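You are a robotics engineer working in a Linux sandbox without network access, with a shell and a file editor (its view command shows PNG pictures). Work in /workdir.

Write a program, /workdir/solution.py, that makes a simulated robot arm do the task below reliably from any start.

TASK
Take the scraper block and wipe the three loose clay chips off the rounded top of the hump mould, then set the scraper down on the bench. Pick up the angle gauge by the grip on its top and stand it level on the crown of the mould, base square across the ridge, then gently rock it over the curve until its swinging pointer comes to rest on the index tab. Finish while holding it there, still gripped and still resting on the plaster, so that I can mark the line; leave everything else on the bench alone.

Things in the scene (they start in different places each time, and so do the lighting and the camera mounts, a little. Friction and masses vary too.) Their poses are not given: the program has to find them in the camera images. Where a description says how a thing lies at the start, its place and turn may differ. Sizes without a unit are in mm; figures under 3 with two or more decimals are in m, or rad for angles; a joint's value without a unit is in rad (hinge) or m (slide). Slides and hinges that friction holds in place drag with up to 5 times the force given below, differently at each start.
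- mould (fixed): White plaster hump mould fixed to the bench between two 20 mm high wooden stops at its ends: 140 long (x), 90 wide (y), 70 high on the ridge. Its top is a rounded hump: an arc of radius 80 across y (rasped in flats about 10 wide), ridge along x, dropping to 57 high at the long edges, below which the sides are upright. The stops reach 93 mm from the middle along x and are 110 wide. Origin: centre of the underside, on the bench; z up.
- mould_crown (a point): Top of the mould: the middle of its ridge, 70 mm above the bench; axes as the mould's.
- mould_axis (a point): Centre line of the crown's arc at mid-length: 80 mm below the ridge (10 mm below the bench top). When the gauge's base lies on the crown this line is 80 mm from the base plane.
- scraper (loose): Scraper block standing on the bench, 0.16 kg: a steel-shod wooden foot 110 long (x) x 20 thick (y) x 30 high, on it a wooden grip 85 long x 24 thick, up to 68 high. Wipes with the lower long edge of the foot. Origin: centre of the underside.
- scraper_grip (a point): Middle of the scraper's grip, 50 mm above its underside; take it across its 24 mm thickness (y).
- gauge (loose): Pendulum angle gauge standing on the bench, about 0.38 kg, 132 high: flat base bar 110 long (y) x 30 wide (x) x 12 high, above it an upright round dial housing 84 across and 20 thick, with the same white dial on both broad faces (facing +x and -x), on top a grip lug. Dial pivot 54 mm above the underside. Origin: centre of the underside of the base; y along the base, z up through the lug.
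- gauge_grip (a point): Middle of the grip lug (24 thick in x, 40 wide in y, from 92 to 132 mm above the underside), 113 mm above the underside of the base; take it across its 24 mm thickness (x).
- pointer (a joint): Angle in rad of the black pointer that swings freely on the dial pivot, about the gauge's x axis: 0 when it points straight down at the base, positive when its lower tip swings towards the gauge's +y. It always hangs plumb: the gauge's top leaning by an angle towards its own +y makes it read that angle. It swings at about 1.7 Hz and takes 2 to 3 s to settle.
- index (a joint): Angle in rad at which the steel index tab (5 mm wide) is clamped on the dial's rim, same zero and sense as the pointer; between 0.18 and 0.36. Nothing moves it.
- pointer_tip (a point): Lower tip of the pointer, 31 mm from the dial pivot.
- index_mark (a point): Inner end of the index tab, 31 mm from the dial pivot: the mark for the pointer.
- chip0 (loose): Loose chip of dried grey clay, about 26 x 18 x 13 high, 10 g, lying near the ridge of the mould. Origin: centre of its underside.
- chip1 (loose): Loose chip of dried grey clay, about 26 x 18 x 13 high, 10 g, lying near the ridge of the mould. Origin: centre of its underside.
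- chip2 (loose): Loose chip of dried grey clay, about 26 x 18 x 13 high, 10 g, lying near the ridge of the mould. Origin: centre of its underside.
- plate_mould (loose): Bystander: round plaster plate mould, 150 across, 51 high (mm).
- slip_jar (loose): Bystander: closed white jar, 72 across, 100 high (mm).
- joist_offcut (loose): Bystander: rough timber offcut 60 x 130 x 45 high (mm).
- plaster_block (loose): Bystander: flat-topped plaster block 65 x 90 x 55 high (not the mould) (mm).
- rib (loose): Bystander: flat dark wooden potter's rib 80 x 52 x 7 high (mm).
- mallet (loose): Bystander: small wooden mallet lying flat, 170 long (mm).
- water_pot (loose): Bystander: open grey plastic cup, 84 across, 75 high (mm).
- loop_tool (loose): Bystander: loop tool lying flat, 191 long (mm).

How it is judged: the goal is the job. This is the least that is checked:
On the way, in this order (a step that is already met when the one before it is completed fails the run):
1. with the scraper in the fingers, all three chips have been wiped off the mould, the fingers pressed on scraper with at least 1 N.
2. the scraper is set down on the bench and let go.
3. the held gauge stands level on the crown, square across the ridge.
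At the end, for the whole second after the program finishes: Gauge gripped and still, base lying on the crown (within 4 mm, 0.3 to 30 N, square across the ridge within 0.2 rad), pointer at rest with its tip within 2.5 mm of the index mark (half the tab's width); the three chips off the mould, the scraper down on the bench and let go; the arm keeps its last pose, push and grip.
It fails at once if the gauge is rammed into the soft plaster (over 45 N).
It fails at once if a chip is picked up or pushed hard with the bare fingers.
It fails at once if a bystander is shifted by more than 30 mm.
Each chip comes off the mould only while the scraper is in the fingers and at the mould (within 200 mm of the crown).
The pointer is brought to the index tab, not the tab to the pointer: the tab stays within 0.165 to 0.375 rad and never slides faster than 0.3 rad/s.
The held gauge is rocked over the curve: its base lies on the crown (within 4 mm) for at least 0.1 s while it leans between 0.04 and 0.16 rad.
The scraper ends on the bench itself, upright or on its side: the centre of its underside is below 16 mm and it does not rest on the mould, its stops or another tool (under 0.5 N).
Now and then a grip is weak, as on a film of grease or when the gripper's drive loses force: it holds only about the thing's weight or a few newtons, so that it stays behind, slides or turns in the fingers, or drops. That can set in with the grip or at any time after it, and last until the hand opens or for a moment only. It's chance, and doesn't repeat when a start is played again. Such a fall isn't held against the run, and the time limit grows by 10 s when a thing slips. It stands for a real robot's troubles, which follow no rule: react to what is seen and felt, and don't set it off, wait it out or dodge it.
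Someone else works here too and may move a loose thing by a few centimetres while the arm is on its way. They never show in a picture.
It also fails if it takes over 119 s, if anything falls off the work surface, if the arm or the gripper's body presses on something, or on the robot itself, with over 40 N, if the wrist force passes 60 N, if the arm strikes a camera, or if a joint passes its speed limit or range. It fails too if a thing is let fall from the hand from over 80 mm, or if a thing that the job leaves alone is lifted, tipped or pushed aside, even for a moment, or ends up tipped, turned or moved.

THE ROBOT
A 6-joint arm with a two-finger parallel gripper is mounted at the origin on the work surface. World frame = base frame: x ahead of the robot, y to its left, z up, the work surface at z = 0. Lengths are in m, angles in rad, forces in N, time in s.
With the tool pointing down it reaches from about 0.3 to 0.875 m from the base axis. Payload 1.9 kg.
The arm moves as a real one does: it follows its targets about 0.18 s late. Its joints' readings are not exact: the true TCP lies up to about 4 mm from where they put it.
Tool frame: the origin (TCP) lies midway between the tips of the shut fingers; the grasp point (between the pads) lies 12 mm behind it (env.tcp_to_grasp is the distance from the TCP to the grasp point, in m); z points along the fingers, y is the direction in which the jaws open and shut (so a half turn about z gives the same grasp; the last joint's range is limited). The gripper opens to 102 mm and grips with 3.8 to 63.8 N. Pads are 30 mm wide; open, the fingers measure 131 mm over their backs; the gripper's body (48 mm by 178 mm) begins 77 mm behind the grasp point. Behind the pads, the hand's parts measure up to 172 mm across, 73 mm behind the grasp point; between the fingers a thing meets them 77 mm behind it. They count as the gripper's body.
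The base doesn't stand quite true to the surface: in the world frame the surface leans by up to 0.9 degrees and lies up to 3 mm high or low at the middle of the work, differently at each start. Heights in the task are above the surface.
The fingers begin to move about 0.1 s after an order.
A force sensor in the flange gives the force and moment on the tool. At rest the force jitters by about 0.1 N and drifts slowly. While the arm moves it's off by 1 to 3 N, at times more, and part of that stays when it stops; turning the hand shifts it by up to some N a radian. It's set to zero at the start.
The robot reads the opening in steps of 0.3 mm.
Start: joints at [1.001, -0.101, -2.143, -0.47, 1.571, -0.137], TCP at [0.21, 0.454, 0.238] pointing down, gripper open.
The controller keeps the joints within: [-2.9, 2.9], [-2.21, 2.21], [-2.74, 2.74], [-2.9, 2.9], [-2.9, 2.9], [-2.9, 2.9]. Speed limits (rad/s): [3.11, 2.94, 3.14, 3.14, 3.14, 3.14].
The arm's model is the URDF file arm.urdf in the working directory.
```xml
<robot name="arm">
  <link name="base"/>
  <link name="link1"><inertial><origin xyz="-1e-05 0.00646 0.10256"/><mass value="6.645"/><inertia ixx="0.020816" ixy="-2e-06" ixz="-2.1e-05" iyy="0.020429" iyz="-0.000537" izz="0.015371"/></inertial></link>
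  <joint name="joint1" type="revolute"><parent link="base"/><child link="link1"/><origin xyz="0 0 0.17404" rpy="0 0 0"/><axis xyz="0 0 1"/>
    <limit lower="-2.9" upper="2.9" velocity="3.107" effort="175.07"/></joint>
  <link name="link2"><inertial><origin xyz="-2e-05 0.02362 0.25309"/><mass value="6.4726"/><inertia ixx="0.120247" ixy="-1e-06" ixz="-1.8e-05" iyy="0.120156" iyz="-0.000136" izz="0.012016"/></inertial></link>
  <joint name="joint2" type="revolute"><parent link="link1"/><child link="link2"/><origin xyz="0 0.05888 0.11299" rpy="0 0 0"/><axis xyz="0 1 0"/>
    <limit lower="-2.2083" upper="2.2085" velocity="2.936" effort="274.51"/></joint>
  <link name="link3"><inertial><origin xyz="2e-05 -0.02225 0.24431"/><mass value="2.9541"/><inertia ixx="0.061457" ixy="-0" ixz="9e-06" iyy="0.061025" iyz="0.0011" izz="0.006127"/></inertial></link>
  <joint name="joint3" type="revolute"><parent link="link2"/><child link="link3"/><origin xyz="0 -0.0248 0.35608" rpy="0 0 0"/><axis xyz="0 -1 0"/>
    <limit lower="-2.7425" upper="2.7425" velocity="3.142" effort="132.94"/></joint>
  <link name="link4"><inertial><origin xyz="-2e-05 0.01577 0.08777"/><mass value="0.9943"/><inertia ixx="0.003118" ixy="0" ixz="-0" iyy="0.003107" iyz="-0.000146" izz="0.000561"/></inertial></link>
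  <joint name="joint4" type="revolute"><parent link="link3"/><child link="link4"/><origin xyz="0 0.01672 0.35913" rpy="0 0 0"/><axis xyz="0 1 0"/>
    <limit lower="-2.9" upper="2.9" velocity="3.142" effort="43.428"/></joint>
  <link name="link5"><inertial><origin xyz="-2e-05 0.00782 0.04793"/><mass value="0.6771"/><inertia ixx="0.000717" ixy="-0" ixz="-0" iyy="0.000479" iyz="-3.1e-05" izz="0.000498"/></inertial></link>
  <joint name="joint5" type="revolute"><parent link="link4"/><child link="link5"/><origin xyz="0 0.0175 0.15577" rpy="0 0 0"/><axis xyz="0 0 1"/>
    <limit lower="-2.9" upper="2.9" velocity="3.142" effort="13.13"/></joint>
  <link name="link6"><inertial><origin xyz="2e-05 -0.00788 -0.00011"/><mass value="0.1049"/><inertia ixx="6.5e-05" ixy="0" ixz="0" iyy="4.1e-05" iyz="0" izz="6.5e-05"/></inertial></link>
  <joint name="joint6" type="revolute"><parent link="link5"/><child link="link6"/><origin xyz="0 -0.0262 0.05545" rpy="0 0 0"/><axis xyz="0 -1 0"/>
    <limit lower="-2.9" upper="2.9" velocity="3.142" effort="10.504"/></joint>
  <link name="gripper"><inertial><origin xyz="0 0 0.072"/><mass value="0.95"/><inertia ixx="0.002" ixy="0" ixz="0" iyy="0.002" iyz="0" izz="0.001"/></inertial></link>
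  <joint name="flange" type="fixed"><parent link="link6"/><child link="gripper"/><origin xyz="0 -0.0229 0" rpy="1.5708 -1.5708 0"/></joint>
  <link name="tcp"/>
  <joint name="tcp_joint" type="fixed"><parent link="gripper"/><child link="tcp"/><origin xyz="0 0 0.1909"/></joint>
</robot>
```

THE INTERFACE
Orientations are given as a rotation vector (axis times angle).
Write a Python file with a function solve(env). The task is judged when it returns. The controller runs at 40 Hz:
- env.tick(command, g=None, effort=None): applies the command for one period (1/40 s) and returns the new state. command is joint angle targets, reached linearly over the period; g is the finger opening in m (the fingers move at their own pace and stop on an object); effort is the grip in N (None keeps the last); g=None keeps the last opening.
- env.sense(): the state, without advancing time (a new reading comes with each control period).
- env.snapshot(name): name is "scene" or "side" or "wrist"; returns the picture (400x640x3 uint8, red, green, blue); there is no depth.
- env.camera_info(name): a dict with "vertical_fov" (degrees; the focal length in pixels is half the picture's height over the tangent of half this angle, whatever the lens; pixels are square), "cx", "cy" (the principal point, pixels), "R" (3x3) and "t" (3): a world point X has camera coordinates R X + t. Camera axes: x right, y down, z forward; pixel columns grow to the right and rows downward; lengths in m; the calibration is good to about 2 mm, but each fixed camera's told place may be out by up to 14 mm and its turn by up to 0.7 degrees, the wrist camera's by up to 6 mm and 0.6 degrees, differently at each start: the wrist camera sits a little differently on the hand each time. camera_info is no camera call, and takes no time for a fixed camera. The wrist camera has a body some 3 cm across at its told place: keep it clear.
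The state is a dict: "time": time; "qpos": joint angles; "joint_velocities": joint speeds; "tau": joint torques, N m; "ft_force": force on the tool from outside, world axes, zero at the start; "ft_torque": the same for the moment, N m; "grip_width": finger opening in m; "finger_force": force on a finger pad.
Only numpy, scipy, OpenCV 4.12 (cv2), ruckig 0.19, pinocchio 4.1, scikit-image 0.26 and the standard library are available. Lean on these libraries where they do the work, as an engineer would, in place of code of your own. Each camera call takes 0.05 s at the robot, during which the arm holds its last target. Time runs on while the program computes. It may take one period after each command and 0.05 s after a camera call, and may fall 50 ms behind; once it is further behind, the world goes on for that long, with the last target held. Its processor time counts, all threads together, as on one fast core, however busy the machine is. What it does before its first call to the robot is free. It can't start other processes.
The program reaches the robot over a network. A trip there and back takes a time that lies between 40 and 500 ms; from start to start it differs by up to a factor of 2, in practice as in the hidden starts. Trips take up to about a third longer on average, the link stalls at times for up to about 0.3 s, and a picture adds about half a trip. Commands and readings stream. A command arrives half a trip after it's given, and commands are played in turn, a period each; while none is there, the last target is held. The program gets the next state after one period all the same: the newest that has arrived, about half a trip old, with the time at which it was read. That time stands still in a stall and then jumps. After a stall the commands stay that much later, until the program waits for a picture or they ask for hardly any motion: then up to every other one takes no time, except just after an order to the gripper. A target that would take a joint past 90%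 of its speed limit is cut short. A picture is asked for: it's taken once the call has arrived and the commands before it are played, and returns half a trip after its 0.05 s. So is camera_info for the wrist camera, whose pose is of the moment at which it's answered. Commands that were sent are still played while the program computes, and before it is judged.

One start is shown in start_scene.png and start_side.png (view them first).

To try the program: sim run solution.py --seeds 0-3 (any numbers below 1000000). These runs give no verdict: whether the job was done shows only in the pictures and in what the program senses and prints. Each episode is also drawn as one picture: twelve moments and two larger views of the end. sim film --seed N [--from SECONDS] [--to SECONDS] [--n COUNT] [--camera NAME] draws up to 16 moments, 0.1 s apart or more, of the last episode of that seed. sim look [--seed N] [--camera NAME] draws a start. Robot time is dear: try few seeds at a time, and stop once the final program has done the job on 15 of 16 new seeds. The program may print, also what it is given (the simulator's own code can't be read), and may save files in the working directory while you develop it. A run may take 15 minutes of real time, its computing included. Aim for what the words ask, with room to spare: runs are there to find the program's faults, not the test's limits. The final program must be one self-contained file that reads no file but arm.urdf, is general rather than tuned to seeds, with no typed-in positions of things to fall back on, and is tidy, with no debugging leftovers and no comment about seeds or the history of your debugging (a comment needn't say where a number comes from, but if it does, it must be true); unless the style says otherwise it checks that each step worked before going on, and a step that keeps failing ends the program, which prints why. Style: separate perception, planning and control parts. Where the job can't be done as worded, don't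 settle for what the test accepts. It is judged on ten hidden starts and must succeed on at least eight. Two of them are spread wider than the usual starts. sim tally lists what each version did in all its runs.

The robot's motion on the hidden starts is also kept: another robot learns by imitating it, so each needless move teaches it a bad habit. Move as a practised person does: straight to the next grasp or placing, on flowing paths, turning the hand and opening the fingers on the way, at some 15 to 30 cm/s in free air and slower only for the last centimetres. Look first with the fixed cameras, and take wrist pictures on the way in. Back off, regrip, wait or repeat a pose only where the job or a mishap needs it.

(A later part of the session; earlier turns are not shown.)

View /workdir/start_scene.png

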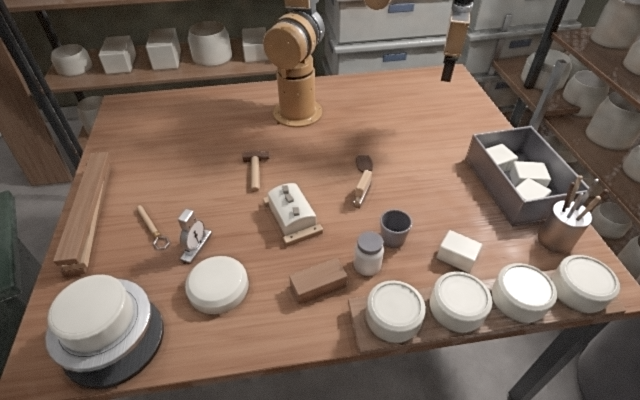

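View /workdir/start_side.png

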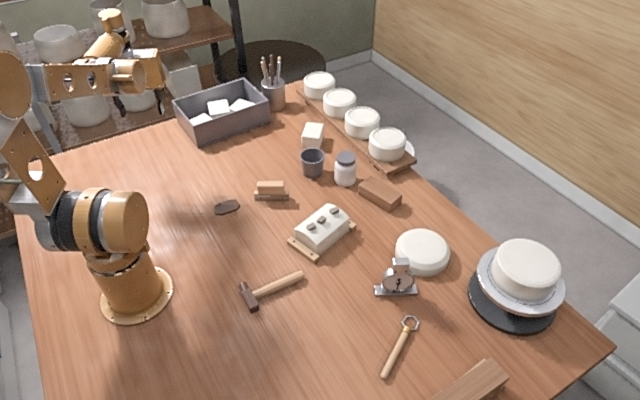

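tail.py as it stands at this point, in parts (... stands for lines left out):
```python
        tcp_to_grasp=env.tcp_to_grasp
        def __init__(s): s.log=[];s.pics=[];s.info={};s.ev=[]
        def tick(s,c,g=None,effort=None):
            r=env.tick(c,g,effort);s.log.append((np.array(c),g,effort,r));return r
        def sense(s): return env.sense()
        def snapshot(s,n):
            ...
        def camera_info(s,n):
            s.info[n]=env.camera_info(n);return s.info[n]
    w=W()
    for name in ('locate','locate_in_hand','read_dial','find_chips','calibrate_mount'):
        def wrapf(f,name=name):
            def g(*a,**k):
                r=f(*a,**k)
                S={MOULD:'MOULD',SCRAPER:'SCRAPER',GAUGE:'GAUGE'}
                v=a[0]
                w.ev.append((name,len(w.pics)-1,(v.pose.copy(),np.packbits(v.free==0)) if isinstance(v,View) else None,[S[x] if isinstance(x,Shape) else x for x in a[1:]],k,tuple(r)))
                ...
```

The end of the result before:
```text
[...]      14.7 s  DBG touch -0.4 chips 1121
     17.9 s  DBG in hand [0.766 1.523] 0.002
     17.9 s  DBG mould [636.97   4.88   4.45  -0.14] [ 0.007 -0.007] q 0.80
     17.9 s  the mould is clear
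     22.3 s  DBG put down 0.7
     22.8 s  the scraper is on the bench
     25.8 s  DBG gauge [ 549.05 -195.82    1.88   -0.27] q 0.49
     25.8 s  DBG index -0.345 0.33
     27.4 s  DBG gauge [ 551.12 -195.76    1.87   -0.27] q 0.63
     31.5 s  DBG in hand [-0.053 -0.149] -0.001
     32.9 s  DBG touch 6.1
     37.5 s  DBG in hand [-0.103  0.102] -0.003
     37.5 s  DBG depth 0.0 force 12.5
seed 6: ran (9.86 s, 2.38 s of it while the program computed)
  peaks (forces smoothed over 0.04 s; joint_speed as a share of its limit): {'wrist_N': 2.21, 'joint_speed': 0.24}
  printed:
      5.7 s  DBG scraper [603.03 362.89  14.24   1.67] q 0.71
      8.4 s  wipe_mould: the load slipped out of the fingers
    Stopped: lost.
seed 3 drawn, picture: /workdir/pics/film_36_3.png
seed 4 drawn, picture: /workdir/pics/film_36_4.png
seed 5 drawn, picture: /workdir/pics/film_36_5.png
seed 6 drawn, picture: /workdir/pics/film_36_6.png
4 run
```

```bash
cd /workdir; python plot.py 3 4 5 6; cp m2.png m3.png; python t8.py 0 1 2 3 4 5; cat > t9.py <<'E'
from tl import *
K=Kinematics();rows=[]
for s in sys.argv[1:]:
    o=load(s);E=[e for e in o['ev'] if e[0]=='locate']
    m=[e for e in E if e[3][0]=='MOULD'][-1][5][0]
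    for e in E:
        if e[3][0]=='GAUGE':
            v=evview(o,e);F=locate(v,GAUGE,e[5][0],0,.012);print(s,'z logged %.1f free %.1f plane %.1f'%(e[5][0][2,3]*1e3,F.pose[2,3]*1e3,(F.pose[2,3]-apply(inverse(m),F.pose[:3,3])[2])*1e3),F.pose[:2,2],round(F.quality,2))
E
python t9.py 0 1 2 3 4 5
```

View /workdir/m3.png

View /workdir/m2.png

```text
0 z logged 5.9 free 5.8 plane 4.1 [-0.001  -0.0021] 0.46
0 z logged 5.5 free 4.7 plane 4.1 [ 0.0153 -0.0195] 0.67
1 z logged 2.8 free 2.3 plane -0.8 [0.0091 0.0057] 0.53
1 z logged 2.7 free 2.3 plane -0.7 [0.0254 0.0112] 0.65
2 z logged 4.8 free 5.0 plane 1.5 [ 0.0025 -0.01  ] 0.49
2 z logged 4.9 free 8.2 plane 1.5 [ 0.0173 -0.0104] 0.65
3 z logged 3.1 free 2.8 plane -0.6 [-0.0102 -0.0047] 0.47
3 z logged 3.1 free 4.5 plane -0.6 [-0.011   0.0126] 0.69
4 z logged 6.5 free 6.1 plane 5.6 [ 0.0115 -0.0043] 0.58
4 z logged 6.3 free 5.0 plane 5.6 [0.0076 0.004 ] 0.74
5 z logged 1.9 free 2.1 plane 3.6 [-0.0038 -0.0052] 0.48
5 z logged 1.9 free -0.6 plane 3.5 [ 0.0145 -0.0063] 0.65
```

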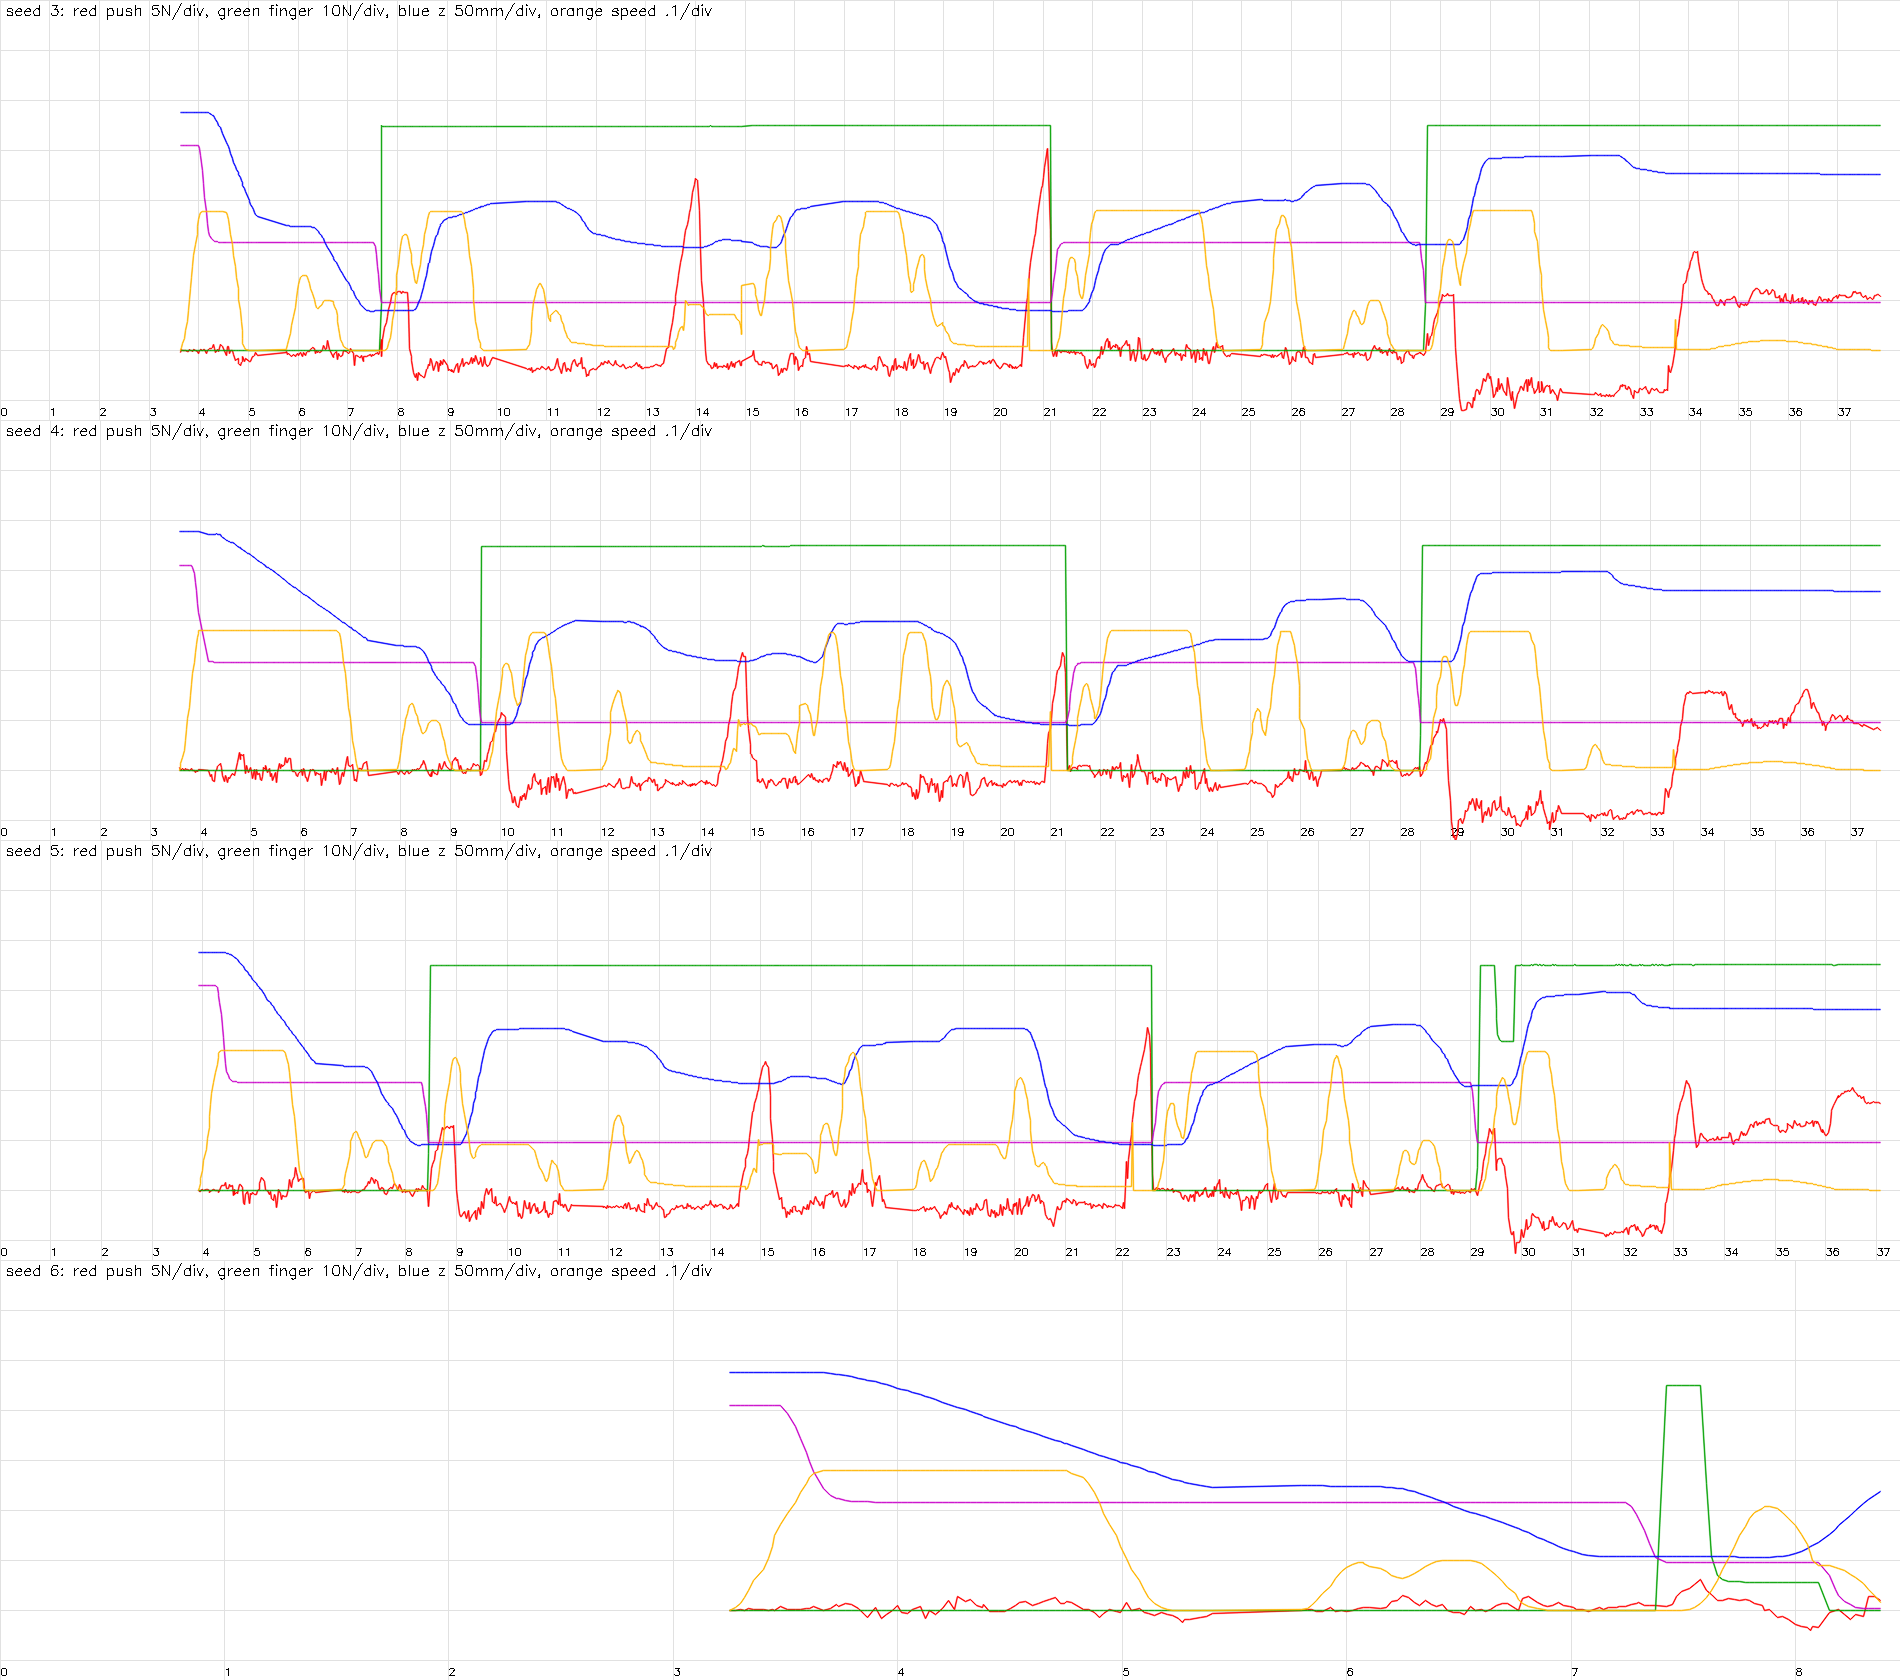

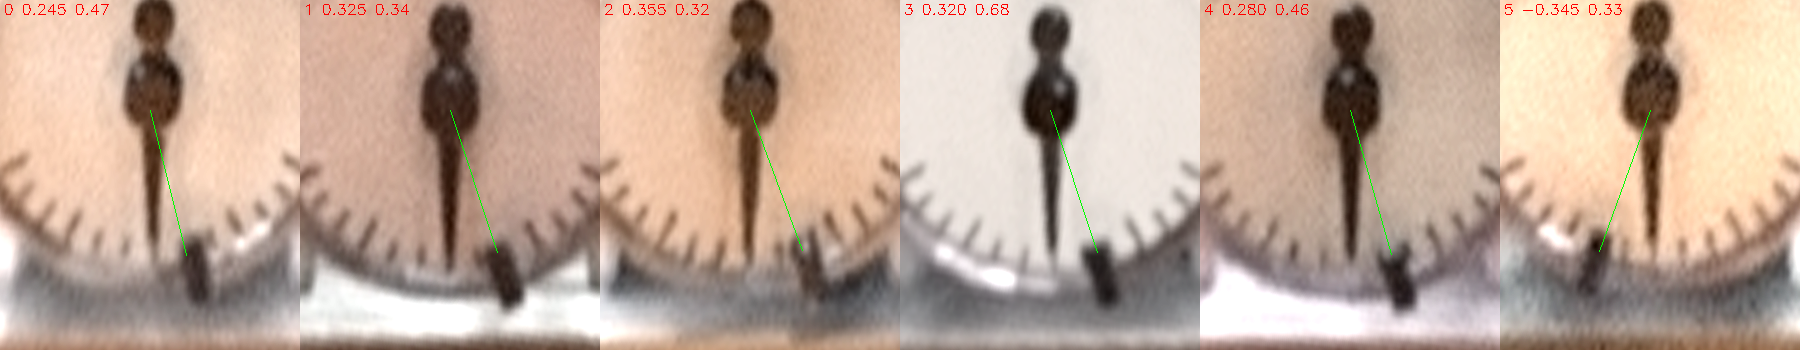

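```bash
cd /workdir; python - <<'E'
p='src/1geom.py';s=open(p).read()
s=s.replace('''    def hides(self''','''    def distance(self, points):
        """How far, at least, each point lies outside the shape."""
        return np.min([(points @ planes[:, :3].T + planes[:, 3]).max(axis=1) for planes in self.hulls], axis=0)

    def hides(self''')
s=s.replace('''def upright(T):
    return standing(*T[:3, 3], heading(T))
''','''def lean(T):
    """Angle between a frame's z axis and the vertical, up or down."""
    return np.arccos(min(1.0, abs(T[2, 2])))
''').replace('''def standing(x, y, z, yaw):
    return shift(x, y, z) @ turn("z", yaw)


''','')
s=s.replace('''end_on(0, False)}
''','''end_on(0, False)}
# A gauge that has fallen over shows its faces in place of its tops.
FALLEN = {SCRAPER: SCRAPER, GAUGE: copy.copy(GAUGE)}
FALLEN[GAUGE].patches = [(GREY, np.vstack([GAUGE.patches[0][1], lattice((-11, 11, 2), (-12, 12, 3), (30, 125, 8))]), 0.6)]
''')
open(p,'w').write(s)

p='src/2perc.py';s=open(p).read()
s=s.replace('''def find_on_bench(views, shape, taken=(), slack=1):
    """Look for a standing thing all over the arm's reach; returns (score, pose), best first."""
    turns, found = all_turns(shape, 12), []''','''def find_on_bench(views, shape, taken=(), slack=1, rest=None):
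    """Look all over the arm's reach for a thing that stands, or lies in the pose `rest`.
    Returns (score, pose) pairs, best first."""
    turns, found = all_turns(shape, 12) if rest is None else np.arange(24) * np.pi / 12, []''').replace("tile = shift(x, y)\n","tile = shift(x, y) if rest is None else shift(x, y) @ rest\n")
s=s.replace('''def locate_in_hand''','''def resting(shape, roll, pitch):
    """The shape's pose when tipped over so, its middle above the origin and its lowest corner level with it."""
    pose = turn("y", pitch) @ turn("x", roll)
    corners = apply(pose, shape.corners)
    return shift(*-(corners.min(axis=0) + corners.max(axis=0))[:2] / 2, -corners[:, 2].min()) @ pose


def refit(view, shape, pose, doubt):
    """Close in on a thing in any attitude whose turn is known to about `doubt`."""
    pose = best_near([view], shape, pose, 0.008, 0.002, np.linspace(-0.15, 0.15, 7))[1]
    middle = shift(*shape.corners.mean(axis=0))
    for _ in range(2):
        pose, quality = fit(view, shape, pose, [0.008] * 3 + [doubt] * 3)
    return Fit(pose, quality * (match(view, shape, pose, np.zeros((1, 3)), 1.0)[0] > 0.5))


def find_fallen(view, shape, place, mould):
    """Find a thing near a place on the bench, however it lies. The usual ways to lie come first."""
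    flat = [(0.0, 0.0), (np.pi / 2, 0.0), (0.0, np.pi / 2), (1.86, 0.0)]
    propped = [(roll, pitch) for roll in np.arange(-4, 5) * 0.4 for pitch in np.arange(5) * 0.4
               if (pitch or roll > 0) and (pitch < 1.5 or roll == 0)]
    turns = np.arange(24) * np.pi / 12
    best = Fit(None, 0.0)
    for attitudes in (flat, propped):
        found = []
        for roll, pitch in attitudes:
            look = FALLEN[shape] if roll or pitch else shape
            rest = resting(shape, roll, pitch)
            sites = [(shift(*place) @ rest, 0.15, 0.007 if attitudes is flat else 0.009)]
            if attitudes is flat and np.linalg.norm(place - mould[:3, 3]) < 0.2:
                sites.append((shift(*mould[:3, 3] + CROWN_HEIGHT * UP) @ rest, 0.07, 0.005))
            for pose, reach, step in sites:
                scores, offsets = search([view], look, pose, reach, step, turns)
                found += [(score, look, peak) for score, peak in peaks(scores, offsets, pose, turns, 2, 4)]
        for _, look, pose in sorted(found, key=lambda item: -item[0])[:8]:
            best = max(best, refit(view, look, pose, 0.1), key=lambda option: option.quality)
        if best.quality > 0.55:
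            break
    return best


def locate_in_hand''').replace("    middle = shift(*shape.corners.mean(axis=0))\n","")
open(p,'w').write(s)

p='src/3plan.py';s=open(p).read()
s=s.replace('''    def joints(self''','''    def wrist(self, q):
        """Where the last three joints are."""
        self.hand(q)
        return np.array([self.data.oMi[k].translation for k in (4, 5, 6)])

    def joints(self''')
s=s.replace("lean = unit(axis)","tip = unit(axis)").replace("0, -lean])","0, -tip])").replace("lean[:2]]","tip[:2]]")
s=s.replace("total += min(abs(to","total += 1.5 * min(abs(to").replace("1.5 / max(angle","1.7 / max(angle")
s=s.replace("    return start + np.cumsum(steps, axis=0)","    steps = np.vstack([np.zeros((2, 6)), steps, np.zeros((2, 6))])\n    return start + np.cumsum(ndimage.uniform_filter1d(steps, 5, axis=0, mode=\"constant\"), axis=0)")
s=s.replace("        lean = 0.3 * np.clip((y + 0.005) / 0.043, 0, 1)","        tilt = 0.15 * (1 - np.cos(np.pi * np.clip((y + 0.02) / 0.058, 0, 1)))").replace("np.cos(lean)","np.cos(tilt)").replace("np.sin(lean)","np.sin(tilt)").replace("-side * lean)","-side * tilt)")
s=s.replace("def rocked(stand, lean):","def rocked(stand, angle):").replace('turn("x", -lean)','turn("x", -angle)').replace("CROWN_RADIUS * lean","CROWN_RADIUS * angle")
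s=s.replace("knots = np.r_[0, np.cumsum(lengths + 0.05 * angles)]","knots = np.r_[0, np.cumsum(lengths + 0.005 * angles)]")
s+='''Righting = namedtuple("Righting", "grasp width place reach carry")


def room_for_hand(hand, opening, bench, things):
    """Whether the fingers stay off the bench and the known things, and the hand's body above low ones too."""
    fingers = apply(hand, np.vstack(finger_parts(opening)))
    body = apply(hand, np.vstack([lattice((-24, 24, 2), (-89, 89, 9), (-180, -87, 4)), lattice((50, 90, 2), -17, -165)]))
    return (fingers[:, 2].min() > bench + 3 * MM and body[:, 2].min() > bench + LOW_THINGS + 4 * MM
            and all(shape.distance(apply(inverse(pose), points)).min() > margin
                    for shape, pose in things.items() for points, margin in ((fingers, 3 * MM), (body, 12 * MM))))


def plan_righting(shape, pose, places, bench, things, kinematics, q):
    """Find a slanting grasp on a fallen thing's grip that can also stand it on one of the places."""
    options = []
    for across, width in enumerate(GRIP_SIZE[shape]):
        opening = min(width + 0.024, 0.102)
        for slant, flip, depth in product(np.linspace(-1.3, 1.3, 27), (0, np.pi), (0.0115, 0.007, 0.002)):
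            grasp = (shift(z=GRASP[shape][2, 3] + 0.0135) @ turn("z", np.pi / 2 * (1 - across)) @ POINT_DOWN
                     @ turn("y", slant) @ turn("z", flip) @ shift(z=depth))
            hand = pose @ grasp
            if hand[2, 2] < -0.6 and room_for_hand(hand, opening, bench, things):
                for rank, place in enumerate(places):
                    swing = np.linalg.norm(pin.log3(place[:3, :3] @ pose[:3, :3].T))
                    cost = lean(hand) ** 2 + 0.5 * slant ** 2 - 80 * depth + 0.15 * swing + 0.1 * rank
                    options.append((cost, grasp, width, opening, place))

    start = to_coordinates(kinematics.hand(q))
    for _, grasp, width, opening, place in sorted(options, key=lambda option: option[0])[:600]:
        pick, drop = pose @ grasp, place @ grasp
        if not room_for_hand(drop, opening, place[2, 3], things):
            continue
        before = pick @ shift(z=-0.06)
        level = bench + 0.12 + GRASP[shape][2, 3] + 0.03
        reach = [(raised(before, max(0.0, bench + 0.15 - before[2, 3])), FREE_SPEED), (before, 0.15),
                 (pick @ shift(z=-0.012), 0.1), (pick, 0.025)]
        carry = over(pick, raised(drop, 0.04), level, 0.2)
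        path = flowing_path(start, reach + carry + [(drop, 0.2), (drop @ shift(z=-0.06), 0.2)])[::4]
        try:
            joints = list(accumulate(path, lambda near, c: kinematics.joints(to_hand(c), near), initial=q))
        except Failure:
            continue
        if (np.abs(np.diff(joints, axis=0)).max() < 2.3 * 4 * PERIOD
                and all(kinematics.wrist(angles)[:, 2].min() > bench + 0.16 and abs(angles[4] - np.pi / 2) < 1.3
                        and angles[3] > -1.9 for angles in joints)):
            return Righting(grasp, width, place, reach, carry)
    return None


'''
s=s.replace("# For keeping clear","GRIP_SIZE = {SCRAPER: (0.085, GRIP_THICKNESS), GAUGE: (GRIP_THICKNESS, 0.04)}\n# For keeping clear")
s=s.replace("FREE_SPEED, NEAR_SPEED = 0.28, 0.08","FREE_SPEED = 0.28")
open(p,'w').write(s)

p='src/4ctrl.py';s=open(p).read()
s=s.replace("usual > 18.0","usual > 25.0")
a=s.index("    def touch_down");b=s.index("        lead = max")
s=s[:a]+'''    def touch_down(self, legs, goal, above, below):
        """Follow the legs, then ease down from `above` the hand pose at which the load should touch
        to at most `below` it. Returns the pose at the touch (or None) and the force reading before it."""
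        free = self.push(8)
        path = flowing_path(self.coordinates, legs + [(raised(goal, above), 0.15)])
        heights = [above]
        while heights[-1] > -below:
            speed = 0.0045 + np.clip(1.2 * (heights[-1] - 3 * MM), 0.0, 0.008)
            heights.append(heights[-1] - speed * PERIOD * min(1.0, len(heights) / 6))
        drops = above - np.array(heights + heights[-1:] * 24)
'''+s[b:]
s=s.replace("raised(goal, start)","raised(goal, above)").replace("goal[2, 3] + start + 0.015","goal[2, 3] + above + 0.015").replace('''            raise Mishap("no touch where one was expected")''','''            return None, free''').replace("len(path) - 8)","len(path) - 10)")
a=s.index("    def press_along")
s=s[:a]+'''    def press_along(self, hands, free):
        """Follow hand poses, one per period, trimming how far it presses past them so as to keep
        a light, steady force. Returns how many were passed before the grip gave way, if it did."""
        for count, hand in enumerate(hands):
            self.depth += 0.8 * PERIOD * np.clip(REST_FORCE - (self.push() - free), -15, 8) / STIFFNESS
            self.send(to_coordinates(hand @ shift(z=self.depth)))
            if not self.gripping or self.weak or self.depth > 4.5 * MM:
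                return count
        return len(hands)


'''
s=s.replace("        self.gripping = None  # the","        self.depth = 0.0  # how far the target lies past the surface that is pressed\n        self.gripping = None  # the")
s=s.replace("        return raised(self.target, self.hand[2, 3] - self.target[2, 3]), free","        self.depth = 0.7 * REST_FORCE / STIFFNESS\n        return raised(self.target, self.hand[2, 3] - self.target[2, 3]), free")
open(p,'w').write(s)
E
sed -i 's/^from collections import deque, namedtuple/&\nfrom itertools import accumulate, product/' src/0head.py
cat > src/5task.py <<'E'
# ============================================================================
# Task
# ============================================================================
NAMES = {MOULD: "mould", SCRAPER: "scraper", GAUGE: "gauge"}
GOOD_FIT = 0.35
TRIES = 7


class Job:
    def __init__(self, env, kinematics):
        self.arm = Arm(env, kinematics)
        self.cameras = Cameras(env, self.arm)
        found = survey(self.cameras.fixed())
        if found[MOULD][0][0] < 0.5:
            raise Failure("the mould is not in view")
        self.things = {shape: poses[0][1] for shape, poses in found.items()}  # where each last stood
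        self.homes = {}  # free places on the bench, known by a tool having stood there
        self.astray = {}  # tools that are not where they last stood, and where to look for them
        self.mould_seen = False
        self.load = self.held = None  # the tool last gripped, and its pose in the tool frame
        self.slipped = False
        self.index = None  # from pointer to tab: a level vector, as long as the angle

    def say(self, text):
        print(f"{self.arm.state['time']:5.1f} s  {text}")

    def run(self):
        for step in (self.wipe_mould, self.put_scraper_away, self.set_gauge):
            for tries_left in reversed(range(TRIES)):
                try:
                    step()
                    break
                except Mishap as mishap:
                    self.say(f"{step.__name__}: {mishap}")
                    if not tries_left:
                        raise Failure(f"{step.__name__} keeps failing: {mishap}") from mishap
                    self.note_loss()

    # ---- getting about

    def others(self, shape):
        return {other: pose for other, pose in self.things.items() if other is not shape}

    def travel(self, end):
        """Legs that take the hand and its load to `end`, clear of the things on the way."""
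        start = self.arm.target
        if self.arm.gripping:
            level = GRASP[self.load][2, 3] + clear_height(self.others(self.load), start, end, 0.055)
        else:
            level = 0.012 + clear_height(self.things, start, end, 0.04)
        return over(start, end, level)

    def on_level(self, pose):
        """The pose, standing square on the bench as far as the bench's lean is known."""
        mould = self.things[MOULD]
        level = mould @ turn("z", heading(pose) - heading(mould))
        level[:3, 3] = pose[:3, 3]
        return level

    def bench_height(self, point, shape):
        """The bench's height at a point, from the nearer of the mould and the tool's own place."""
        known = [self.things[MOULD]] * self.mould_seen + [self.homes.get(shape, shift())]
        anchor = min(known, key=lambda pose: np.linalg.norm(pose[:2, 3] - point[:2]))
        return anchor[2, 3] - anchor[:2, 2] @ (point[:2] - anchor[:2, 3])

    # ---- taking and putting down

    def find(self, shape, guess, height):
        view = self.cameras.wrist()
        pose, quality = locate(view, shape, guess, 0.06, height)
        self.say(f"DBG {NAMES[shape]} {np.r_[pose[:3, 3] * 1000, heading(pose)].round(2)} q {quality:.2f}")
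        if quality < GOOD_FIT:
            self.astray[shape] = guess[:3, 3]
            raise Mishap(f"the {NAMES[shape]} is not standing where it was")
        self.things[shape] = self.on_level(pose)
        if pose[2, 3] < 0.025:
            self.homes[shape] = self.things[shape]
        return view

    def grip(self, shape, width, opening):
        """Close on a tool, again if the grip comes out weak."""
        for _ in range(3):
            if self.arm.close(width):
                self.load, self.slipped = shape, False
                return
            missed = abs(self.arm.state["grip_width"] - width) > 4 * MM
            self.arm.open(opening)
            if missed:
                break
        raise Mishap(f"no firm grip on the {NAMES[shape]}")

    def take(self, shape, height):
        """Look at a standing tool from just above, then grasp it. Its level is known to `height`."""
        arm, grasp = self.arm, GRASP[shape]
        above = raised(self.things[shape] @ grasp @ shift(x=-0.01), 0.058 + 2 * height)
        nearby = np.linalg.norm((above - arm.target)[:2, 3]) < 0.16 and arm.target[2, 3] > above[2, 3] - 0.025
        arm.move([(above, FREE_SPEED)] if nearby else self.travel(above), OPENING)
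        self.find(shape, self.things[shape], height)
        hand = self.things[shape] @ grasp
        arm.move([(raised(hand, 0.045), 0.15), (hand, 0.1)])
        self.grip(shape, GRIP_THICKNESS, OPENING)
        self.held = shift(z=arm.hand[2, 3] - hand[2, 3]) @ inverse(grasp)

    def check_load(self, view):
        """The load's pose in the hand, and how far it has slid along the fingers and turned."""
        if not self.arm.gripping:
            raise Mishap("the load slipped out of the fingers")
        held = locate_in_hand(view, self.load, self.arm.hand, self.held).pose
        change = shift(z=0.012) @ held @ inverse(self.held) @ shift(z=-0.012)
        self.say(f"DBG in hand {change[[0, 2], 3] * 1000} {change[0, 2]:.3f}")
        return held, abs(change[2, 3]), abs(np.arcsin(change[0, 2]))

    def let_go(self, place, opening=OPENING):
        self.arm.open(opening)
        self.things[self.load] = place

    def put_down(self):
        """Stand the load back where it came from, or beside that if something now lies there."""
        arm, shape = self.arm, self.load
        above = 0.03 if self.slipped or arm.weak else 0.005
        for place in spare_places(shape, self.homes[shape], self.things):
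            goal = place @ inverse(self.held)
            touch, _ = arm.touch_down(self.travel(raised(goal, above + 0.02)), goal, above, 0.006)
            if touch is None:  # a weak grip yields before a touch is felt
                touch = arm.target
            self.say(f"DBG put down {(touch - goal)[2, 3] * 1000:.1f}")
            if touch[2, 3] < goal[2, 3] + above + 0.002:
                arm.send(to_coordinates(touch))
                self.let_go(place)
                return
        raise Mishap(f"no free place for the {NAMES[shape]}")

    # ---- mishaps

    def note_loss(self):
        """A tool that left the fingers on the lift still stands in its place; otherwise it fell."""
        hand, self.arm.lost_at = self.arm.lost_at, None
        if hand is not None:
            away = hand[:3, 3] - (self.things[self.load] @ GRASP[self.load])[:3, 3]
            if np.hypot(*away[:2]) > 0.015 or lean(hand) > 0.1:
                self.astray[self.load] = hand[:3, 3]

    def suspect_places(self, shape):
        yield self.astray[shape]
        views = self.cameras.fixed()
        taken = [(pose, 0.04) for pose in self.others(shape).values()]
        flat = resting(shape, *((0.0, np.pi / 2) if shape is GAUGE else (np.pi / 2, 0.0)))
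        found = find_on_bench(views, shape, taken) + find_on_bench(views, FALLEN[shape], taken, rest=flat)
        for _, pose in sorted(found, key=lambda item: -item[0])[:2]:
            yield apply(pose, shape.corners.mean(axis=0))

    def look_down_on(self, point, height):
        yaw = bearing(shift(*point)) + np.clip(wrist_turn(self.arm.target), -1.6, 1.6)
        hand = to_hand([point[0], point[1], height, yaw, 0.0, 0.0]) @ shift(x=-0.02)
        level = max(0.17, self.arm.target[2, 3] if height > self.arm.target[2, 3] else height)
        self.arm.move(over(self.arm.target, hand, level), 0.1)
        return self.cameras.wrist()

    def search_for(self, shape):
        """Find a tool that has gone astray, however it lies."""
        for place in self.suspect_places(shape):
            place = np.r_[place[:2], self.bench_height(place, shape)]
            pose, quality = find_fallen(self.look_down_on(place, 0.25), shape, place, self.things[MOULD])
            self.say(f"DBG search q {quality:.2f} {None if pose is None else pose[:3].round(3).tolist()}")
            if quality > GOOD_FIT:
                corners = apply(pose, shape.corners)
                view = self.look_down_on(corners.mean(axis=0), max(0.15, corners[:, 2].max() + 0.06))
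                pose, quality = refit(view, FALLEN[shape], pose, 0.04)
                self.say(f"DBG refit q {quality:.2f} {pose[:3].round(3).tolist()}")
                if quality > GOOD_FIT:
                    return pose
        raise Failure(f"the {NAMES[shape]} cannot be found")

    def stand_up(self, shape, pose):
        """See to it that a tool found at `pose` stands, ready for the usual grasp."""
        if pose[2, 2] > np.cos(0.15):
            self.things[shape] = self.on_level(pose)
        else:
            arm, home = self.arm, self.homes.get(shape, self.things[shape])
            places = [place @ spin for place in spare_places(shape, home, self.things) for spin in (np.eye(4), HALF_TURN)]
            bench = self.bench_height(pose[:3, 3], shape)
            plan = plan_righting(shape, pose, places, bench, self.others(shape), arm.kinematics, arm.q)
            if plan is None:
                raise Failure(f"the {NAMES[shape]} has fallen where the hand cannot take it")
            self.say(f"standing the {NAMES[shape]} up")
            self.astray[shape] = apply(pose, shape.corners.mean(axis=0))
            opening = min(plan.width + 0.024, 0.102)
            arm.move(plan.reach, opening)
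            self.grip(shape, plan.width, opening)
            touch, _ = arm.touch_down(plan.carry, plan.place @ plan.grasp, 0.02, 0.012)
            if touch is not None:
                arm.send(to_coordinates(touch))
            self.let_go(plan.place, opening)
            back = arm.target @ shift(z=-0.06)
            arm.move([(back, 0.15), (raised(back, max(0.0, 0.17 - back[2, 3])), FREE_SPEED)])
        del self.astray[shape]

    # ---- the scraper

    def view_mould(self):
        """With the scraper in hand: check the grip, locate the mould and find the chips on it."""
        view = self.cameras.wrist()
        held, slid, turned = self.check_load(view)
        self.slipped = self.arm.weak or slid > 0.009 or turned > 0.09
        view.block(SCRAPER, self.arm.hand @ held)
        known = self.things[MOULD]
        reach, height = (0.0, 0.002) if self.mould_seen else (0.04, 0.007)
        pose, quality = locate(view, MOULD, known, reach, height, 0.2)
        self.say(f"DBG mould {np.r_[pose[:3, 3] * 1000, heading(pose)].round(2)} {pose[:2, 2]} q {quality:.2f}")
        if quality < GOOD_FIT:
            raise Mishap("the mould cannot be made out")
        if self.mould_seen:
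            change = inverse(known) @ pose
            pose = known @ twist(np.r_[change[:3, 3], pin.log3(change[:3, :3])] / 2)
        self.things[MOULD], self.mould_seen = pose, True
        return find_chips(view, pose)

    def wipe_mould(self):
        arm, grasp = self.arm, GRASP[SCRAPER]
        if arm.gripping and self.slipped:
            self.put_down()
        if not arm.gripping:
            if SCRAPER in self.astray:
                self.stand_up(SCRAPER, self.search_for(SCRAPER))
            self.things[SCRAPER] = facing(self.things[SCRAPER], grasp, arm.target, self.things[MOULD] @ grasp)
            self.take(SCRAPER, 0.012)

        self.things[MOULD] = facing(self.things[MOULD], grasp, arm.target)
        near_side = np.sign(apply(inverse(self.things[MOULD]), self.homes[SCRAPER][:3, 3])[1])
        viewpoint = self.things[MOULD] @ shift(-0.02, 0.08 * near_side, 0.11) @ grasp
        arm.move(self.travel(viewpoint))
        chips = self.view_mould()
        for _ in range(3):
            if self.slipped:
                raise Mishap("the scraper has shifted in the fingers")
            mould, things = self.things[MOULD], {**self.things, SCRAPER: self.homes[SCRAPER]}
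            stroke = [pose @ grasp for pose in wiping_stroke(mould, wiping_side(mould, things, chips), chips)]
            above = raised(stroke[0], (mould @ shift(z=0.1) @ grasp)[2, 3] - stroke[0][2, 3])
            self.slipped = True  # unless the next look shows otherwise
            touch, _ = arm.touch_down([(above, FREE_SPEED)], stroke[0], 0.011, 0.007)
            if touch is None:
                raise Mishap("the scraper does not meet the mould")
            self.say(f"DBG touch {(touch - stroke[0])[2, 3] * 1000:.1f} chips {len(chips)}")
            stroke = [raised(hand, touch[2, 3] - stroke[0][2, 3] + SKIM) for hand in stroke]
            arm.move([(stroke, 0.08), (raised(stroke[-1], 0.04), 0.2), (viewpoint, FREE_SPEED)])
            chips = self.view_mould()
            if not len(chips):
                self.say("the mould is clear")
                return
        raise Mishap("chips are still on the mould")

    def put_scraper_away(self):
        if self.arm.gripping:
            self.astray.pop(SCRAPER, None)
        else:
            self.astray.setdefault(SCRAPER, self.things[SCRAPER][:3, 3])
            pose = self.search_for(SCRAPER)
            if lies_flat(pose, self.bench_height(pose[:3, 3], SCRAPER), self.things[MOULD]):
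                self.things[SCRAPER] = pose
            else:
                self.stand_up(SCRAPER, pose)
                if pose[2, 2] > np.cos(0.15):
                    self.things[SCRAPER] = facing(self.things[SCRAPER], GRASP[SCRAPER], self.arm.target)
                    self.take(SCRAPER, 0.006)
        if self.arm.gripping:
            self.put_down()
        self.say("the scraper is on the bench")

    # ---- the gauge

    def read_index(self):
        for viewpoint in dial_viewpoints(self.things[GAUGE], self.cameras.mount, self.things, self.arm.target):
            self.arm.move(self.travel(viewpoint), OPENING)
            view = self.find(GAUGE, self.things[GAUGE], 0.012)
            angle, clearness = read_dial(view, self.things[GAUGE])
            self.say(f"DBG index {angle:.3f} {clearness:.2f}")
            if clearness > 0.12:
                self.index = angle * self.things[GAUGE][:3, 1]
                return
        raise Mishap("the index tab cannot be made out")

    def take_gauge(self):
        """Read the index tab on the way in and grasp the gauge. Returns the lean that the tab asks for."""
        if GAUGE in self.astray:
            self.index = None
            self.stand_up(GAUGE, self.search_for(GAUGE))
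        grasp = GRASP[GAUGE]
        self.things[GAUGE] = facing(self.things[GAUGE], grasp, self.arm.target, self.things[MOULD] @ grasp)
        if self.index is None:
            self.read_index()
        self.take(GAUGE, 0.002)
        return np.copysign(np.linalg.norm(self.index), self.index @ self.things[GAUGE][:3, 1])

    def set_gauge(self):
        arm, grasp = self.arm, GRASP[GAUGE]
        if arm.gripping:
            self.slipped = True
            self.put_down()
        angle = self.take_gauge()
        crown = self.things[MOULD] @ shift(z=CROWN_HEIGHT)
        stand = facing(crown, grasp, arm.target)
        self.say(f"DBG lean {angle:.3f}")

        arm.move(self.travel(raised(stand @ grasp, 0.024)))
        held, slid, turned = self.check_load(self.cameras.wrist())
        if slid > 0.004 or turned > 0.025:
            self.held = held
        grasp = inverse(self.held)
        touch, free = arm.touch_down([], stand @ grasp, 0.012, 0.007)
        if touch is not None:
            self.say(f"DBG touch {(touch - stand @ grasp)[2, 3] * 1000:.1f}")
            stand = touch @ self.held
            if slid < 0.013 and self.rock(stand, angle, free):
                self.say(f"the gauge rests on the crown, leaning {abs(angle):.2f} rad; mark the line")
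                return
        if arm.gripping:  # level on the crown it stands by itself, and can be gripped afresh
            self.let_go(stand)
            self.index = angle * stand[:3, 1]
        raise Mishap("the gauge has shifted in the fingers")

    def rock(self, stand, angle, free):
        """Rest level, roll over to the angle and check the outcome. If that fails, roll back."""
        arm = self.arm
        shares = np.r_[np.zeros(24), (1 - np.cos(np.linspace(0, np.pi, 110))) / 2, np.ones(20)]
        hands = [rocked(stand, angle * share) @ inverse(self.held) for share in shares]
        reached = arm.press_along(hands, free)
        if reached == len(hands) and self.check_load(self.cameras.wrist())[2] < 0.035:
            for _ in range(8):
                if arm.press_along(hands[-8:], free) < 8:
                    break
                self.say(f"DBG depth {arm.depth * 1000:.1f} force {arm.push(8) - free:.1f}")
                if abs(arm.push(8) - free - REST_FORCE) < 4.5:
                    return True
        if arm.gripping:
            arm.move([([hand @ shift(z=arm.depth) for hand in hands[:reached + 1][::-6] + hands[:1]], 0.04)])
            arm.wait(0.2)
        return False


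def solve(env):
    kinematics = Kinematics()
    try:
        Job(env, kinematics).run()
    except Failure as failure:
        print(f"Stopped: {failure}.")
E
python - <<'E'
p='/workdir/src/3plan.py';s=open(p).read()
s=s.replace('''Righting = namedtuple''','''def lies_flat(scraper, bench, mould):
    """Whether the scraper stands or lies on its side on the bare bench, away from the mould."""
    corners = apply(scraper, SCRAPER.corners)
    level = max(scraper[2, 2], abs(scraper[2, 1])) > np.cos(0.12) and abs(scraper[2, 0]) < 0.05
    return (level and corners[:, 2].min() < bench + 5 * MM
            and MOULD.distance(apply(inverse(mould), corners)).min() > 2 * MM)


Righting = namedtuple''')
open(p,'w').write(s)
p='/workdir/tail.py';s=open(p).read()
s=s.replace("'calibrate_mount')","'calibrate_mount','find_fallen','refit')").replace("GAUGE:'GAUGE'}","GAUGE:'GAUGE',FALLEN[GAUGE]:'GAUGE'}")
s=s.replace("    k='%.5f'","    w.snapshot('scene')\n    k='%.5f'")
s=s.replace("            r=env.tick(c,g,effort);","""            if g is not None: s.g=g
            if DROP and s.g==0: 
                st=env.sense()
                if st['finger_force']>3 and s.t0 is None: s.t0=st['time'];s.n+=1
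                if s.t0 is not None and s.n in DROP and st['time']>s.t0+DROP[s.n]:
                    s.k+=1
                    if s.k==1: g=0.05;print('INJECT drop',st['time'])
                    if s.k==14: g=0.0
            if s.g!=0: s.t0=None;s.k=0
            r=env.tick(c,g,effort);""").replace("s.ev=[]","s.ev=[];s.g=1;s.t0=None;s.n=0;s.k=0")
s="DROP=eval('''__DROP__''')\n"+s
open(p,'w').write(s)
E
cat > run.sh <<'E'
cd /workdir; sh build.sh; D="$2"; [ -z "$D" ] && D=None; (cat solution.py; sed "s/__DROP__/$D/" tail.py) > dev.py; sim run dev.py --seeds $1 | python ren.py r v
E
sh run.sh 6-9
```

```text
seed 6: ran (38.07 s, 2.72 s of it while the program computed)
  peaks (forces smoothed over 0.04 s; joint_speed as a share of its limit): {'wrist_N': 16.69, 'joint_speed': 0.47}
  printed:
      5.7 s  DBG scraper [602.55 362.36  10.85   1.67] q 0.70
     10.2 s  DBG in hand [-0.929  4.621] -0.003
     10.2 s  DBG mould [552.11  67.36   2.83  -0.09] [ 0.005 -0.006] q 0.73
     12.0 s  DBG touch 7.8 chips 1302
     15.3 s  DBG in hand [-1.202  6.165] -0.003
     15.3 s  DBG mould [552.28  68.52   3.76  -0.08] [ 0.008 -0.009] q 0.74
     15.3 s  the mould is clear
     19.1 s  DBG put down 0.0
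     19.6 s  the scraper is on the bench
     23.0 s  DBG gauge [ 506.42 -307.01    4.39   -1.92] q 0.48
     23.0 s  DBG index 0.280 0.38
     24.6 s  DBG gauge [ 507.14 -306.11    3.91   -1.91] q 0.65
     26.4 s  DBG lean 0.280
     29.2 s  DBG in hand [-0.795 -3.122] -0.001
     31.7 s  DBG touch 1.0
     36.0 s  DBG in hand [-0.559 -0.973] -0.007
     36.3 s  DBG depth 0.1 force 7.2
     36.3 s  the gauge rests on the crown, leaning 0.28 rad; mark the line
seed 7: ran (28.01 s, 2.55 s of it while the program computed)
  peaks (forces smoothed over 0.04 s; joint_speed as a share of its limit): {'wrist_N': 12.05, 'joint_speed': 0.56}
  printed:
      7.0 s  DBG scraper [674.48 234.54   5.13   1.31] q 0.67
     12.0 s  DBG in hand [0.262 0.422] -0.003
     12.0 s  DBG mould [502.71 136.48   6.54  -0.17] [ 0.005 -0.005] q 0.66
     16.3 s  DBG touch -4.2 chips 1305
     19.7 s  DBG in hand [0.192 0.687] -0.004
     19.7 s  DBG mould [503.3  135.8    7.24  -0.17] [ 0.007 -0.011] q 0.70
     19.7 s  the mould is clear
     23.5 s  DBG put down -0.0
     24.0 s  the scraper is on the bench
    Stopped: the hand cannot reach [ 0.399 -0.041  0.135].
seed 8: ran (53.69 s, 2.81 s of it while the program computed)
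  peaks (forces smoothed over 0.04 s; joint_speed as a share of its limit): {'wrist_N': 18.75, 'joint_speed': 0.37}; upsets: ['scraper was moved 16 mm at 6.6 s']
  printed:
      7.5 s  DBG scraper [ 520.03 -349.54  -13.9    -0.7 ] q 0.53
     12.0 s  DBG in hand [ -0.11  -12.067] -0.014
     12.0 s  DBG mould [457.36 -25.59   0.53   0.17] [0.006 0.005] q 0.78
     12.0 s  wipe_mould: the scraper has shifted in the fingers
     17.8 s  DBG put down -0.0
     19.9 s  DBG scraper [ 521.08 -350.42    2.47   -0.7 ] q 0.72
     24.2 s  DBG in hand [-0.135  1.719] -0.019
     24.2 s  DBG mould [458.5  -26.81   1.22   0.17] [0.008 0.008] q 0.76
     27.4 s  DBG touch 1.2 chips 1170
     30.4 s  DBG in hand [0.007 1.869] -0.018
     30.4 s  DBG mould [459.16 -29.53   1.07   0.17] [0.009 0.012] q 0.80
     30.4 s  the mould is clear
     34.0 s  DBG put down -0.0
     34.4 s  the scraper is on the bench
     38.4 s  DBG gauge [525.59 327.26   3.38  -3.11] q 0.47
     38.4 s  DBG index -0.230 0.49
     40.4 s  DBG gauge [527.28 326.88   2.64  -3.11] q 0.71
     42.2 s  DBG lean -0.230
     45.1 s  DBG in hand [-0.127  0.044] -0.002
     47.3 s  DBG touch 1.7
     51.7 s  DBG in hand [0.152 0.258] -0.006
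     51.9 s  DBG depth 0.0 force 9.7
     51.9 s  the gauge rests on the crown, leaning 0.23 rad; mark the line
seed 9: ran (55.8 s, 2.85 s of it while the program computed)
  peaks (forces smoothed over 0.04 s; joint_speed as a share of its limit): {'wrist_N': 13.93, 'joint_speed': 0.4}; upsets: ['scraper was moved 22 mm at 6.7 s']
  printed:
      7.6 s  DBG scraper [ 454.89 -384.04    5.81    0.81] q 0.56
     12.6 s  DBG in hand [ 0.118 13.802] -0.001
     12.6 s  DBG mould [669.73  -1.8    0.38   0.16] [ 0.005 -0.   ] q 0.75
     12.6 s  wipe_mould: the scraper has shifted in the fingers
     18.7 s  DBG put down -0.0
     20.8 s  DBG scraper [ 455.07 -384.14    1.81    0.81] q 0.69
     25.7 s  DBG in hand [0.028 2.645] -0.015
     25.7 s  DBG mould [669.69  -2.31   0.62   0.16] [ 0.009 -0.   ] q 0.72
     29.5 s  DBG touch -2.0 chips 627
     32.6 s  DBG in hand [-0.405  2.669] 0.003
     32.6 s  DBG mould [669.48  -3.39   0.3    0.16] [0.006 0.001] q 0.71
     32.6 s  the mould is clear
     36.6 s  DBG put down -0.0
     37.2 s  the scraper is on the bench
     40.8 s  DBG gauge [536.19 317.08   1.14  -0.85] q 0.49
     40.8 s  DBG index -0.355 0.38
     43.0 s  DBG gauge [533.99 317.31   1.05  -0.85] q 0.57
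     44.9 s  DBG lean -0.355
     47.9 s  DBG in hand [-0.55  -5.896] -0.003
     49.3 s  DBG touch 7.1
     53.8 s  DBG in hand [-0.015  0.26 ] -0.003
     54.0 s  DBG depth 0.5 force 8.8
     54.0 s  the gauge rests on the crown, leaning 0.35 rad; mark the line
seed 6 drawn, picture: /workdir/pics/film_40_6.png
seed 7 drawn, picture: /workdir/pics/film_40_7.png
seed 8 drawn, picture: /workdir/pics/film_40_8.png
seed 9 drawn, picture: /workdir/pics/film_40_9.png
4 run
```

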